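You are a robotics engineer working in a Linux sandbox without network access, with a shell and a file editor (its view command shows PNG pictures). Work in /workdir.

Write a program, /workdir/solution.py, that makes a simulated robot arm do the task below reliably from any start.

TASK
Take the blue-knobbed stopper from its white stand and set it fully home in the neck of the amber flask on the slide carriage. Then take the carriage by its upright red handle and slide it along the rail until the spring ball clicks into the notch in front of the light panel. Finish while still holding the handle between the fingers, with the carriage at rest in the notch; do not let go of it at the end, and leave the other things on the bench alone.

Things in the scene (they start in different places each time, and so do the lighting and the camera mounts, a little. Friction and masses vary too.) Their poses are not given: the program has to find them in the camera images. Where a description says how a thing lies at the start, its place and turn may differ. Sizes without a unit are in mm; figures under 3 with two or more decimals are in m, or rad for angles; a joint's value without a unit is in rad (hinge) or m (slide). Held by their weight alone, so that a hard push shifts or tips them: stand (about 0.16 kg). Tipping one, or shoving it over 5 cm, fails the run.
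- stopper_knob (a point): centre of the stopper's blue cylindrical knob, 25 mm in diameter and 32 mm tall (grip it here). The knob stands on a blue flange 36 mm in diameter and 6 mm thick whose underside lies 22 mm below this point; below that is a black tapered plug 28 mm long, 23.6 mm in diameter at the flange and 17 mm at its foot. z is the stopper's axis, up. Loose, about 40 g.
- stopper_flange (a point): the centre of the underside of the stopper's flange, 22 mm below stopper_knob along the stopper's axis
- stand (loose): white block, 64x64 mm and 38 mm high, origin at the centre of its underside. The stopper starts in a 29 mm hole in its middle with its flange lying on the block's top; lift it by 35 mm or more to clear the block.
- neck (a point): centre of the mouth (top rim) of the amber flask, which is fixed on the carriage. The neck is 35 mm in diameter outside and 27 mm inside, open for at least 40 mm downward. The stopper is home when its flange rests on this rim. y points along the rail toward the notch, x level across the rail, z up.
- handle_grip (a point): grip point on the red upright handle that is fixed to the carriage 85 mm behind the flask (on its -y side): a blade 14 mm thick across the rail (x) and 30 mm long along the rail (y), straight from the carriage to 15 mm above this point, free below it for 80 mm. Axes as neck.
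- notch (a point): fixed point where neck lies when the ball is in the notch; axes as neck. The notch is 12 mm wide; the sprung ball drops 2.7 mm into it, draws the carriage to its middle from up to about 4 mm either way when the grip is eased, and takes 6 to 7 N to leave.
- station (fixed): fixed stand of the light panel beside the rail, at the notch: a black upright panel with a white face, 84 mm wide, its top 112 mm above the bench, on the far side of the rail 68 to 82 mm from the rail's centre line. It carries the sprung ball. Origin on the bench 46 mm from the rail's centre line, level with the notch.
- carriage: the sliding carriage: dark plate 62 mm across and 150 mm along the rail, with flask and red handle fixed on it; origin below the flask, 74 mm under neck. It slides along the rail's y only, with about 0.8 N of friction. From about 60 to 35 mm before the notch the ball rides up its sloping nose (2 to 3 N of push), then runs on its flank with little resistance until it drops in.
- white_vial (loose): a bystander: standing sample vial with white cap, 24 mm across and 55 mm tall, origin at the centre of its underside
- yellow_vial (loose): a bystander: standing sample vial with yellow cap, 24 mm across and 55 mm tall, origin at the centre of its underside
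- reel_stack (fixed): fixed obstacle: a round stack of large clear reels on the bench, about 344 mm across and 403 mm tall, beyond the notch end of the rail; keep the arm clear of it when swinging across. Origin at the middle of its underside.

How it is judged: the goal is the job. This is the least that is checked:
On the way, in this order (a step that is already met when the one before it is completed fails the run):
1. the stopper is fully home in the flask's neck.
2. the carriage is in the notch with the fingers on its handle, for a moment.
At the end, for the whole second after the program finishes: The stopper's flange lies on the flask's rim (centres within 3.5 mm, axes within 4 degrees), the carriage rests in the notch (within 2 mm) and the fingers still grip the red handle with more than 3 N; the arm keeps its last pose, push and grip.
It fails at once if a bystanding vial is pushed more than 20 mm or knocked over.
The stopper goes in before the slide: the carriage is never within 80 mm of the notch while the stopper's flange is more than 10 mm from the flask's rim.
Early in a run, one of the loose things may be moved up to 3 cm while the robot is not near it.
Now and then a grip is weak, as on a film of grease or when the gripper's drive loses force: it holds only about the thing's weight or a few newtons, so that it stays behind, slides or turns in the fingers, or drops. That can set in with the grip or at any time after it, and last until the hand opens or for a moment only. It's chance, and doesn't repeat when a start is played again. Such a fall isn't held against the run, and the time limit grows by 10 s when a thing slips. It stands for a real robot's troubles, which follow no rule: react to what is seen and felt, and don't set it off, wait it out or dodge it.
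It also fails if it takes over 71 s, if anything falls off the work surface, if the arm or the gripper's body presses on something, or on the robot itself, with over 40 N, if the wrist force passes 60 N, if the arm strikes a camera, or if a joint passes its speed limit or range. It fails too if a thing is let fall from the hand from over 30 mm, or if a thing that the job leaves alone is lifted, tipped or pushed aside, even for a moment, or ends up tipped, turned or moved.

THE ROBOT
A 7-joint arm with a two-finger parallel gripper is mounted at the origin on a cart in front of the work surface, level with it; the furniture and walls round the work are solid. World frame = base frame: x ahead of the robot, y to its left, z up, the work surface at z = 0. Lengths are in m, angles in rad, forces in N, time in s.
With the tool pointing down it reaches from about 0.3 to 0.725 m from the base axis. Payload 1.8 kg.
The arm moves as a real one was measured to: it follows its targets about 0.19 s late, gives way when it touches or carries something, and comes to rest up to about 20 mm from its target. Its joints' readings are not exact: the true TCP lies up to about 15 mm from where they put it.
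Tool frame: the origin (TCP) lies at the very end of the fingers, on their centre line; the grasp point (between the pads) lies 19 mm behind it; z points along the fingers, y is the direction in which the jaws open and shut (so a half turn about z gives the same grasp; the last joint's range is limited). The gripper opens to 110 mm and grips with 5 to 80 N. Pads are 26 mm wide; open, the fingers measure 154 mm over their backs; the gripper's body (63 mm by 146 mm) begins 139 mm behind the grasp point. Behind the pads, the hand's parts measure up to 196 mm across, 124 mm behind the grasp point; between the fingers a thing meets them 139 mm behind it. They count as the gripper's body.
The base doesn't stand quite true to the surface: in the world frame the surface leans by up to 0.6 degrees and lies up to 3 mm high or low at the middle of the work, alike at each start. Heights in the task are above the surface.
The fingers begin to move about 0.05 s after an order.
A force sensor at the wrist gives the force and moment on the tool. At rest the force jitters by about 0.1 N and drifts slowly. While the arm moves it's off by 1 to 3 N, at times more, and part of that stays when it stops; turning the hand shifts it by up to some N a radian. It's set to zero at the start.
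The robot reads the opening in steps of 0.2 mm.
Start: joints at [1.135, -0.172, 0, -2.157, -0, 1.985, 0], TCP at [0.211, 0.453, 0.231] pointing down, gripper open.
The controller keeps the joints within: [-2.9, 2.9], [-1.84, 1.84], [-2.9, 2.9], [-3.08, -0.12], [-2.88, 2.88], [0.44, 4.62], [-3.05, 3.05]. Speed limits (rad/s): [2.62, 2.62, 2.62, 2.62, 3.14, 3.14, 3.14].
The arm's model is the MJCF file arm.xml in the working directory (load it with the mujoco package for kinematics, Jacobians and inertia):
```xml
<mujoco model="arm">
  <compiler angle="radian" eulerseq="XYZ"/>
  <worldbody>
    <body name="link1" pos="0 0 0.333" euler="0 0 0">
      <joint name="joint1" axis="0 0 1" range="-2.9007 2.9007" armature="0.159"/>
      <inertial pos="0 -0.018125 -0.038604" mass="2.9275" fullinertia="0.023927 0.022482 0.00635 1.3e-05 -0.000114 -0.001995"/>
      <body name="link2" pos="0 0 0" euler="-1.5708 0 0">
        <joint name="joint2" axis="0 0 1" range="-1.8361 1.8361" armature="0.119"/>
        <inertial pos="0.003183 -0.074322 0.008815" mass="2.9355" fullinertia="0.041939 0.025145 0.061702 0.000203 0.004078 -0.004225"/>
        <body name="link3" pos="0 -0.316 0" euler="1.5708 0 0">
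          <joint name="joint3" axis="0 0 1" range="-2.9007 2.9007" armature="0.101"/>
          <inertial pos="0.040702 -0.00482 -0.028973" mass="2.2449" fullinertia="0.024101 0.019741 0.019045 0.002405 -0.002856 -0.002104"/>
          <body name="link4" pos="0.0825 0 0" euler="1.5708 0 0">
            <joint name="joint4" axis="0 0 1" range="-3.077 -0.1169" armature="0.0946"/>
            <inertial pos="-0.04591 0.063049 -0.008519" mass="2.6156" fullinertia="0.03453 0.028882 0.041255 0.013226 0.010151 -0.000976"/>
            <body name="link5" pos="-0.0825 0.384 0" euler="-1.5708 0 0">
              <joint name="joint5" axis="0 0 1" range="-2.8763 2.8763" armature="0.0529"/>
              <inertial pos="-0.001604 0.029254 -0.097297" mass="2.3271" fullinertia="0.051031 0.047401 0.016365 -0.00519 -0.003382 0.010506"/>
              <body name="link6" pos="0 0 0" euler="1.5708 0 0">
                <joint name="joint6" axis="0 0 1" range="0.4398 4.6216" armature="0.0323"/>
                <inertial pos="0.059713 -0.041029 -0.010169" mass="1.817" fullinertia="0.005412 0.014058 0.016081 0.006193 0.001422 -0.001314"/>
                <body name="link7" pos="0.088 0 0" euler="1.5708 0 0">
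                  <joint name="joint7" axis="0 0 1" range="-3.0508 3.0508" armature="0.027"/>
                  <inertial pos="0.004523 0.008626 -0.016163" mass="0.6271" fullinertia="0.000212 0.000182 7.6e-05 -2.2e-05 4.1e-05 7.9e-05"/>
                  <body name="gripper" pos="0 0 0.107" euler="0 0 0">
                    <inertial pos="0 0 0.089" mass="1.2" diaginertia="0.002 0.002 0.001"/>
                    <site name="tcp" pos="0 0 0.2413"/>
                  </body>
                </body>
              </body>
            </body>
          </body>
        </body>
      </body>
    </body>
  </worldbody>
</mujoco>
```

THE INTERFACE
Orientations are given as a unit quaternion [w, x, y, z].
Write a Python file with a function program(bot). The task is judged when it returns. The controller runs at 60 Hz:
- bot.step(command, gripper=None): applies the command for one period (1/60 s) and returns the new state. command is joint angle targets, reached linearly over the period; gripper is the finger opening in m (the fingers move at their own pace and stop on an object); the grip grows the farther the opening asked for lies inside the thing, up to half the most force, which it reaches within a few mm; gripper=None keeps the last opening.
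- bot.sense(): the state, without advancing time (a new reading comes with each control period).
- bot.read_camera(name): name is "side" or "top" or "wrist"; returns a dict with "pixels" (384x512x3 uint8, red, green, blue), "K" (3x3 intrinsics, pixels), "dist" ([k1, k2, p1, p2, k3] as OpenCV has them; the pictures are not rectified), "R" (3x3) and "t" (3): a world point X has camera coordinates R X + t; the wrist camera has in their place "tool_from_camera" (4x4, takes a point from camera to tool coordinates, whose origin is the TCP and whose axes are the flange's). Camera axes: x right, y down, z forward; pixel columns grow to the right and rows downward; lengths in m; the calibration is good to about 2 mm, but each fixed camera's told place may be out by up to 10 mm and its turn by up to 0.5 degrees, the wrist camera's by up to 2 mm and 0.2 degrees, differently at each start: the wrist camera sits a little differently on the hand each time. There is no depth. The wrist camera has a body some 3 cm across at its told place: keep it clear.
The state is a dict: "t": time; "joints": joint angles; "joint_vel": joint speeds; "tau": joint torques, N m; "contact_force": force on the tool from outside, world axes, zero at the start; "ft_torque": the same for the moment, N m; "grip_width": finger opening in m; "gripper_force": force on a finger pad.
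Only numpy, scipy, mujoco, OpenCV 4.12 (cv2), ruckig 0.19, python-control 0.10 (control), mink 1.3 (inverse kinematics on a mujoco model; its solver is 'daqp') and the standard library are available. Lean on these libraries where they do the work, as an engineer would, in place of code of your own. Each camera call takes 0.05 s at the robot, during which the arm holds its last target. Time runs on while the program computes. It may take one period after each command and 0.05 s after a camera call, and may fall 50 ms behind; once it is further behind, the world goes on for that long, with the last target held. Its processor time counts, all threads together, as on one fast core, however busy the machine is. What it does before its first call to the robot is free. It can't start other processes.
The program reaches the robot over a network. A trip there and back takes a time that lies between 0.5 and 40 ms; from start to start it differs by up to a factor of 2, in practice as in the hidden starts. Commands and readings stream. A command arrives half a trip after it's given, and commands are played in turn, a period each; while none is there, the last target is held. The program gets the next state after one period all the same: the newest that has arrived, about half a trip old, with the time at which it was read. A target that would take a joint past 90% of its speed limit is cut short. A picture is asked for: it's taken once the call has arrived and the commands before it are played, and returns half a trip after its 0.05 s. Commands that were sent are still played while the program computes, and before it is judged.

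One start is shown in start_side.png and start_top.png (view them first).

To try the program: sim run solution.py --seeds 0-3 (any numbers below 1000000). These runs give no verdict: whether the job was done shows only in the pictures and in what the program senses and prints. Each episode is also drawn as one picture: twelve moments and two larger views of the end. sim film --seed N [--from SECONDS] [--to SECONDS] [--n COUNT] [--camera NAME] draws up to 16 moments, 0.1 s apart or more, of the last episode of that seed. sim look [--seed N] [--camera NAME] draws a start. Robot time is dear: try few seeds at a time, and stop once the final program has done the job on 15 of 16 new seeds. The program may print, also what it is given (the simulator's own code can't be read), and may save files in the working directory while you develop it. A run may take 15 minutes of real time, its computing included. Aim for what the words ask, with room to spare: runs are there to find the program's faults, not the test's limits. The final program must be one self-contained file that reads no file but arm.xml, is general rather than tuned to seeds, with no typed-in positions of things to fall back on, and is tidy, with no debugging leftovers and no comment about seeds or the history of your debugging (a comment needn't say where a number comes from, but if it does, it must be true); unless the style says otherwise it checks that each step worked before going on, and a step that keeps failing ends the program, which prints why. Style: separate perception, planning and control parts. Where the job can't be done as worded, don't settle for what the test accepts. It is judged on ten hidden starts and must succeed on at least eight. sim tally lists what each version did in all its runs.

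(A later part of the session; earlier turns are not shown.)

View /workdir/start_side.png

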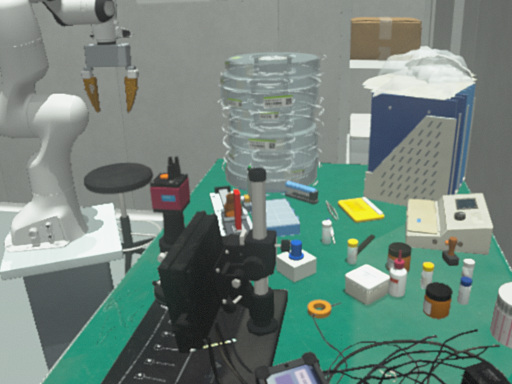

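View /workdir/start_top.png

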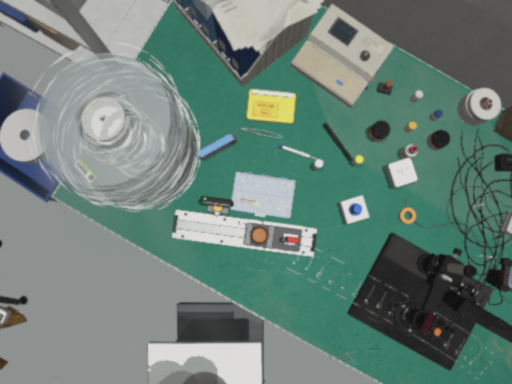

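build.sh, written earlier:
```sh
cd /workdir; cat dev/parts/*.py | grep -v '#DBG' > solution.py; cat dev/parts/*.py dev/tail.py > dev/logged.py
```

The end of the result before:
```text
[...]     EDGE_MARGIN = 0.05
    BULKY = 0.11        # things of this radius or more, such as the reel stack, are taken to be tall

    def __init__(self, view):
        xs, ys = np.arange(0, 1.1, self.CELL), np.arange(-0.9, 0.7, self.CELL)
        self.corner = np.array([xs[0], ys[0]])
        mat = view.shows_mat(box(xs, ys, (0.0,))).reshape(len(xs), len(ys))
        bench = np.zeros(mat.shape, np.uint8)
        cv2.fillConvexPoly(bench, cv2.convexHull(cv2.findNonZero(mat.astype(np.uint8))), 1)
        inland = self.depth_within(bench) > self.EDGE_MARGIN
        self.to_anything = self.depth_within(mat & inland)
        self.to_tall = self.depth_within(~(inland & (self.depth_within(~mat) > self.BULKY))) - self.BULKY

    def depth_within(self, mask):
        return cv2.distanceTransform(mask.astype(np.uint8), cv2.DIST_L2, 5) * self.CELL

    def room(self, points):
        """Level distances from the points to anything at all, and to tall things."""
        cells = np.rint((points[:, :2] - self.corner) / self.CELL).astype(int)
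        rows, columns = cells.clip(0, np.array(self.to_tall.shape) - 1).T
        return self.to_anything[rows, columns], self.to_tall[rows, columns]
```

```bash
cd /workdir && ls pics | tail -40; cat dev/show.py; python - <<'E'
import pickle,numpy as np
np.set_printoptions(precision=3,suppress=True,linewidth=170)
for f in ['225454393','225477442','225107596','225193203','225205269']:
    log,pics=pickle.load(open(f'dev/logs/{f}.pkl','rb'))
    print(f,len(log),log[-1][2]['t'],[ (n[0],round(s['t'],1)) for n,c,s in pics])
E
```

```text
film_14_6.png
film_14_7.png
film_14_8.png
film_14_9.png
film_17_19.png
film_17_49.png
film_17_9.png
film_21_16.png
film_21_19.png
film_21_23.png
film_21_56.png
film_24_16.png
film_24_19.png
film_24_23.png
film_26_15.png
film_26_25.png
film_2_0.png
film_30_101.png
film_30_102.png
film_30_103.png
film_30_104.png
film_3_1.png
film_6_2.png
film_6_3.png
film_6_4.png
look_1.png
look_10.png
look_11.png
look_12.png
look_2.png
look_3.png
look_4.png
look_5.png
look_6.png
look_7.png
look_8.png
look_9.png
part_0_19.png
part_1_16.png
part_2_23.png
import pickle,cv2,numpy as np,sys,glob,os
exec(open('solution.py').read())
import matplotlib.pyplot as plt
f=sys.argv[1] if len(sys.argv)>1 and sys.argv[1]!='-' else max(glob.glob('dev/logs/*.pkl'),key=os.path.getmtime)
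log,pics=pickle.load(open(f,'rb'))
T=[]
for n,c,s in pics:
    im=c['pixels'][:,:,::-1]
    im=cv2.resize(im[110:290,160:340] if n=='wrist' else im,(400,400),interpolation=cv2.INTER_CUBIC);cv2.putText(im,f"{s['t']:.1f}",(5,20),0,.7,(0,255,255),2);T.append(im)
while len(T)%5:T.append(T[0]*0)
cv2.imwrite('dev/m.png',np.vstack([np.hstack(T[i:i+5]) for i in range(0,len(T),5)]))
k=Kinematics();t=np.array([s['t'] for _,_,s in log]);P=np.array([k.tool_pose(s['joints'])[:3,3] for _,_,s in log])
fig,ax=plt.subplots(5,1,figsize=(18,13),sharex=True)
ax[0].plot(t,P[:,2]);ax[1].plot(t,P[:,0]-.45,t,P[:,1]+.2);ax[1].set_ylim(-.25,.2);ax[2].plot(t,[s['contact_force'] for _,_,s in log]);ax[3].plot(t,[s['grip_width'] for _,_,s in log],t,[g for _,g,s in log]);ax[4].plot(t,[s['gripper_force'] for _,_,s in log])
for a in ax:a.grid()
if len(sys.argv)>3: ax[0].set_xlim(float(sys.argv[2]),float(sys.argv[3]))
plt.tight_layout();plt.savefig('dev/m2.png',dpi=85)
225454393 2347 41.4333 [('t', 0.1), ('w', 2.4), ('w', 3.5), ('w', 4.9), ('w', 6.7), ('w', 9.1), ('w', 9.8), ('w', 13.1), ('w', 14.0), ('w', 15.1), ('w', 17.4), ('w', 19.8), ('w', 20.5), ('w', 23.5), ('w', 28.1), ('w', 29.4), ('w', 30.0), ('w', 34.8), ('w', 35.5), ('w', 38.5), ('w', 41.1), ('w', 41.5)]
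225477442 2877 50.7667 [('t', 0.1), ('w', 2.6), ('w', 3.6), ('w', 4.8), ('w', 6.7), ('w', 11.8), ('w', 12.8), ('w', 13.9), ('w', 16.0), ('w', 18.5), ('w', 19.2), ('w', 22.6), ('w', 23.5), ('w', 24.6), ('w', 26.4), ('w', 28.9), ('w', 29.6), ('w', 32.3), ('w', 37.0), ('w', 38.2), ('w', 38.9), ('w', 44.0), ('w', 44.7), ('w', 47.6), ('w', 50.5), ('w', 50.9)]
225107596 1426 25.8 [('t', 0.1), ('w', 2.4), ('w', 3.5), ('w', 5.0), ('w', 7.0), ('w', 12.3), ('w', 13.2), ('w', 14.3), ('w', 16.5), ('w', 19.1), ('w', 19.8), ('w', 22.3), ('w', 23.8), ('w', 24.8), ('w', 25.9)]
225193203 3432 60.0667 [('t', 0.1), ('w', 2.4), ('w', 3.5), ('w', 4.9), ('w', 6.7), ('w', 9.2), ('w', 9.9), ('w', 12.6), ('w', 14.2), ('w', 15.3), ('w', 16.4), ('w', 19.8), ('w', 22.3), ('w', 23.0), ('w', 35.1), ('w', 37.6), ('w', 38.3), ('w', 43.5), ('w', 49.7), ('w', 50.9), ('w', 51.6), ('w', 57.0), ('w', 59.8), ('w', 60.1)]
225205269 3516 61.4167 [('t', 0.1), ('w', 2.5), ('w', 3.6), ('w', 5.0), ('w', 6.8), ('w', 9.3), ('w', 10.0), ('w', 12.7), ('w', 14.3), ('w', 15.5), ('w', 16.6), ('w', 20.5), ('w', 22.9), ('w', 23.6), ('w', 35.1), ('w', 37.5), ('w', 38.2), ('w', 44.0), ('w', 51.1), ('w', 52.3), ('w', 53.1), ('w', 58.4), ('w', 61.1), ('w', 61.5)]
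```

```bash
cd /workdir && python dev/show.py dev/logs/225454393.pkl && cp dev/m.png dev/ma.png && cp dev/m2.png dev/ma2.png && python dev/show.py dev/logs/225477442.pkl 5 32
```

View /workdir/dev/ma.png

View /workdir/dev/m.png

View /workdir/dev/m2.png

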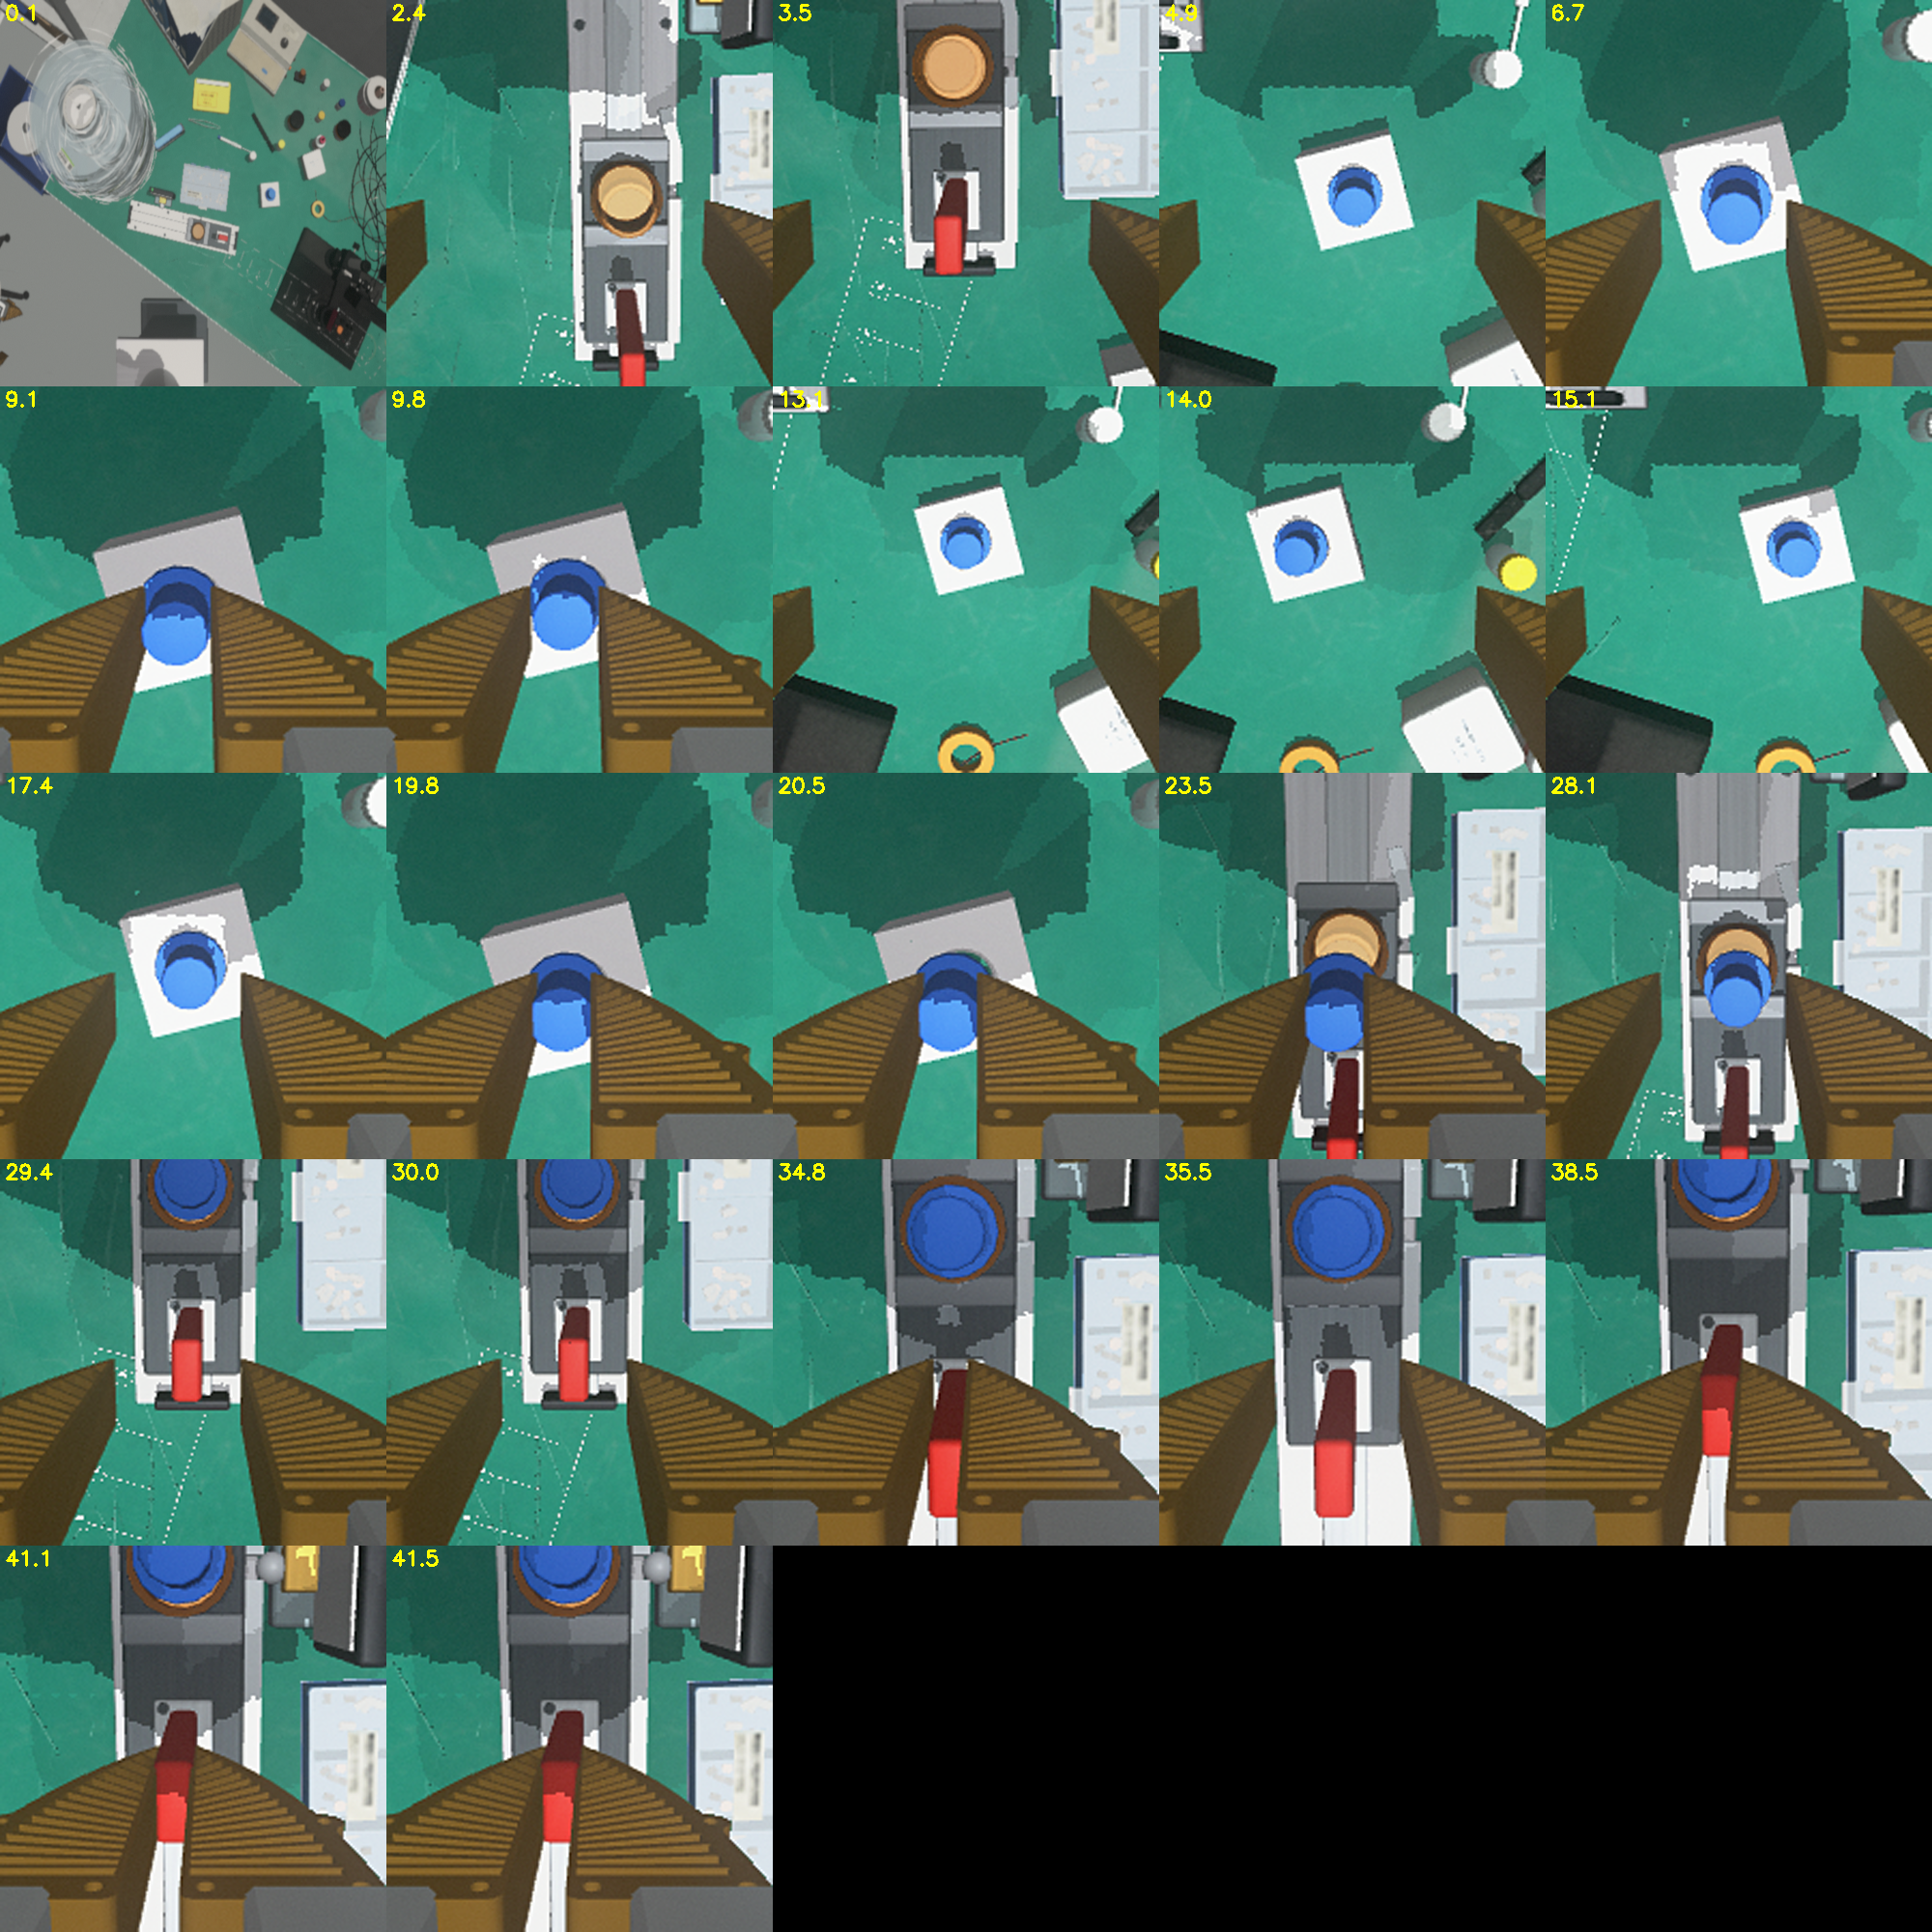

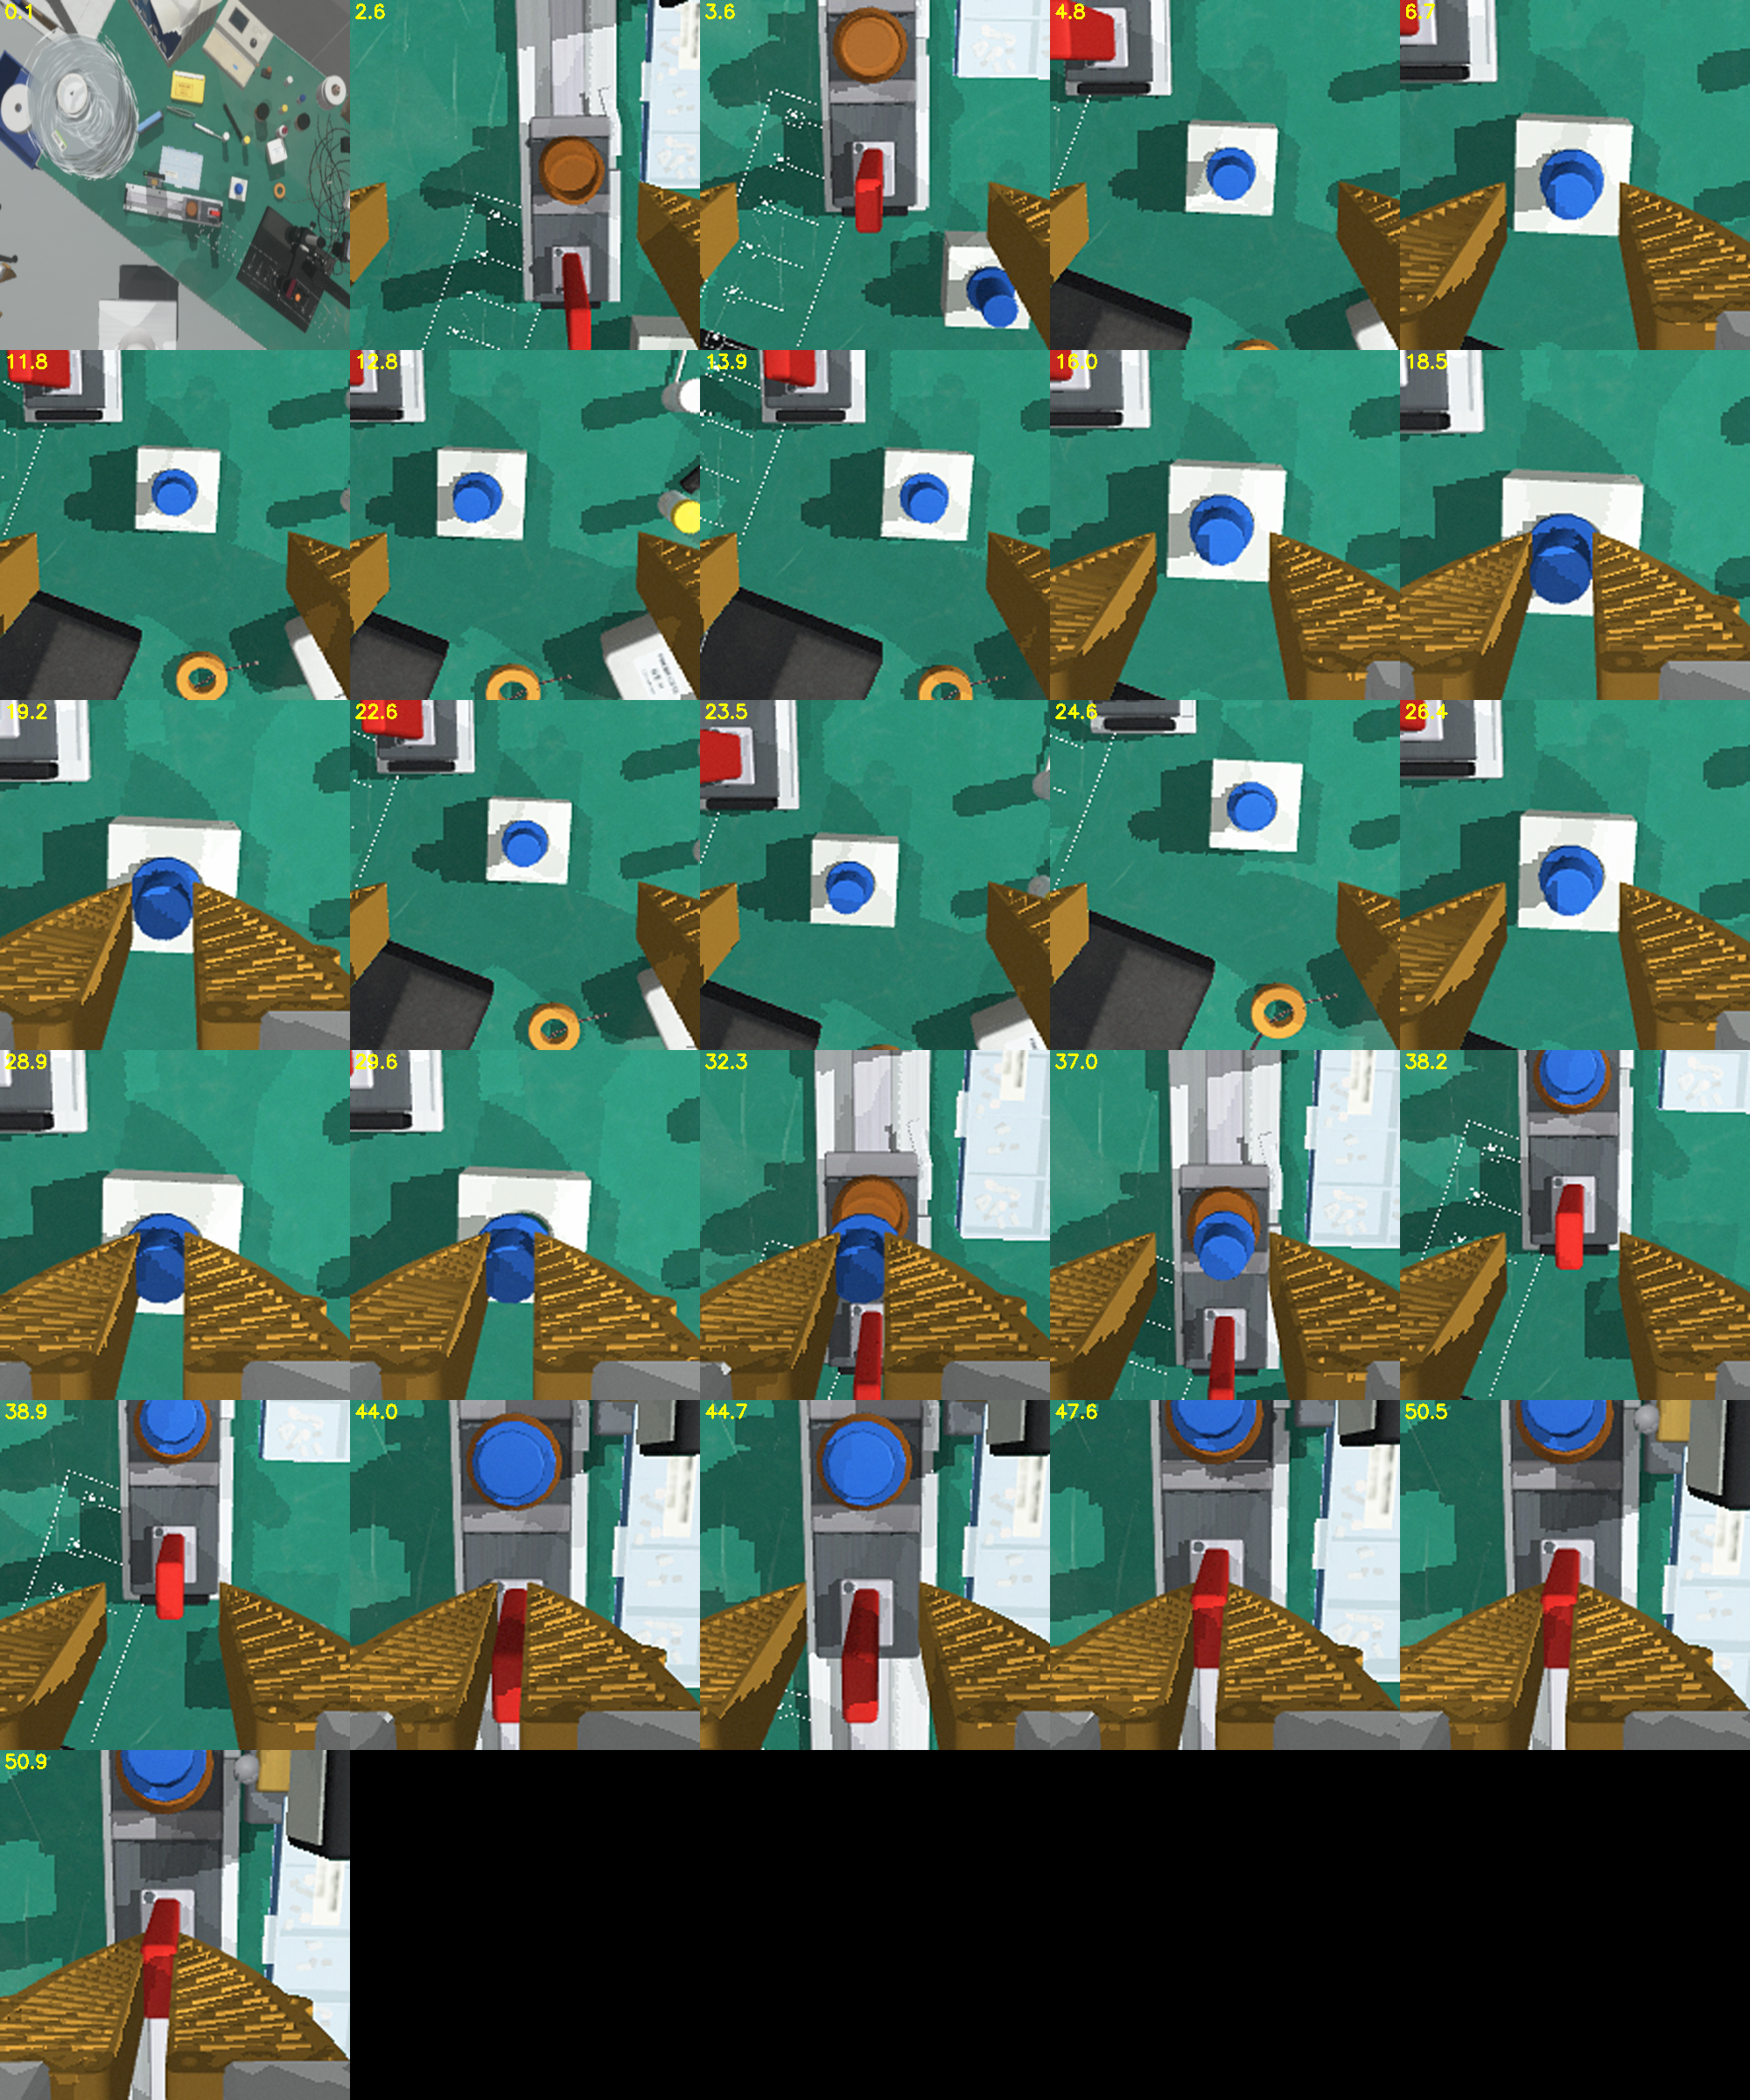

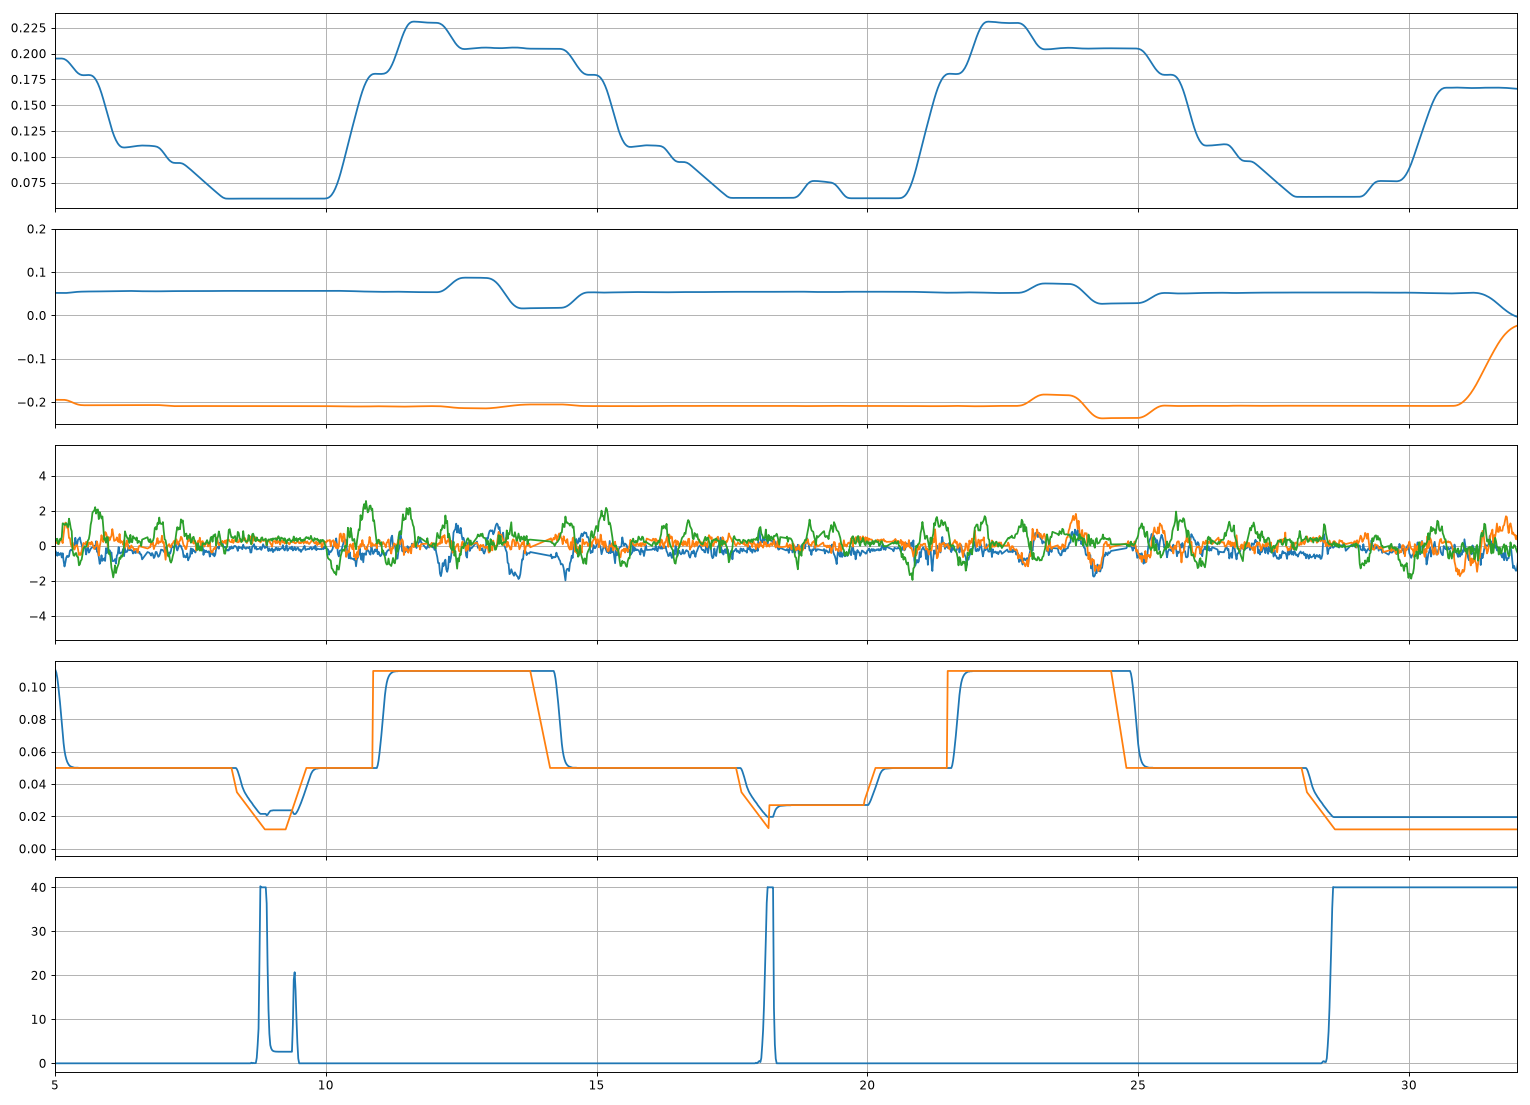

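```bash
cd /workdir && python - <<'E'
import sys;sys.path.insert(0,'/workdir/dev')
from ed import sub
sub('2_planning.py',
('''MOST_LEAN = np.radians(52)          # of the hand from the vertical
''','''MOST_LEAN = np.radians(52)          # of the hand from the vertical
TRAVEL_HEIGHT = 0.075               # of the fingertips over the neck: clear of the handle
TURNING_HEIGHT = 0.125              # the same, with room for a stopper in the hand or a large turn
'''),
('''def swing_via(start, goal):''','''def raised(slide, pose, height):
    """The pose, lifted if need be to this height over the neck."""
    return shifted(pose, max(0.0, slide.neck[2, 3] + height - pose[2, 3]) * UP)


def swing_via(start, goal):'''),
('''        return self.kinematics.reach(tool, self.joints) is not None
''','''        """Whether the arm can take this pose, and the one above it that the hand comes down from."""
        poses = (tool, raised(self.slide, tool, TURNING_HEIGHT + self.MARGIN))
        return all(self.kinematics.reach(pose, self.joints) is not None for pose in poses)
'''))
sub('4_arm.py' if 'def spans' in open('dev/parts/4_arm.py').read() else '3_control.py',
('-0.009 < self.state["grip_width"]','-0.011 < self.state["grip_width"]'))
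p='dev/parts/5_task.py';s=open(p).read()
s=s.replace('''    # Heights of the fingertips over the neck: clear of the handle, and clear with a stopper too.
    TRAVEL_HEIGHT, TURNING_HEIGHT = 0.075, 0.125
''','')
s=s.replace('''    def at_least(self, pose, height):
        """The pose, raised if need be to this height over the neck."""
        return shifted(pose, max(0.0, self.slide.neck[2, 3] + height - pose[2, 3]) * UP)

''','')
s=s.replace('self.at_least(','raised(self.slide, ').replace('self.TRAVEL_HEIGHT','TRAVEL_HEIGHT').replace('self.TURNING_HEIGHT','TURNING_HEIGHT')
open(p,'w').write(s)
E
sh dev/build.sh; grep -n "DBG" solution.py; awk 'length>120' solution.py; python -m pyflakes solution.py 2>&1 | head; cat dev/t_plan.py; python dev/t_plan.py 2>&1 | tail -50
```

```text
import pickle,glob,time
exec(open('solution.py').read())
np.set_printoptions(precision=2,suppress=True,linewidth=200)
for f in sorted(glob.glob('dev/logs/*.pkl'))[1:]:
    log,pics=pickle.load(open(f,'rb'));k=Kinematics();V=[View(c,s,k) for n,c,s in pics];s=spot_slide(V[1]);O=[]
    for i in (1,2,3):
        O+=trace_slide(V[i],s);s,k.reading_offsets=calibrate(O,s,k.reading_offsets)
    st=spot_stopper_on_stand(V[0]);t0=time.time();P=RescuePlanner(BenchMap(V[0]),s,st,k,V[2].readings);t0=time.time()-t0
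    h=P.insertion_heading(LEANING_GRASP);out=''
    for az in np.arange(8)*np.pi/4:
        p=with_level_jaws(pose_of(place(s.neck,(.062,-.09,-.082)),s.neck[:3,:3]@turn(UP*az)@turn([np.radians(100),0,0])))
        try:
            if P.can_lean(p): out+='I'
            else: g=P.grasp_from_above(p,V[1:3],[]);t=time.time();r=P.resting_place(p[:3,3],g);t=time.time()-t;out+=g.kind[0]
        except Failure as e: out+='X'+str(e)[:14]
    print(f[-13:],'head',round(np.degrees(h)),out,r[:3,3],r[:3,2],round(P.hand_gap(r,LEANING_GRASP),3),round(t0,2),round(t,2),round(P.least_upright_gap,3))
Traceback (most recent call last):
  File "/workdir/dev/t_plan.py", line 14, in <module>
    else: g=P.grasp_from_above(p,V[1:3],[]);t=time.time();r=P.resting_place(p[:3,3],g);t=time.time()-t;out+=g.kind[0]
            ^^^^^^^^^^^^^^^^^^
AttributeError: 'RescuePlanner' object has no attribute 'grasp_from_above'
```

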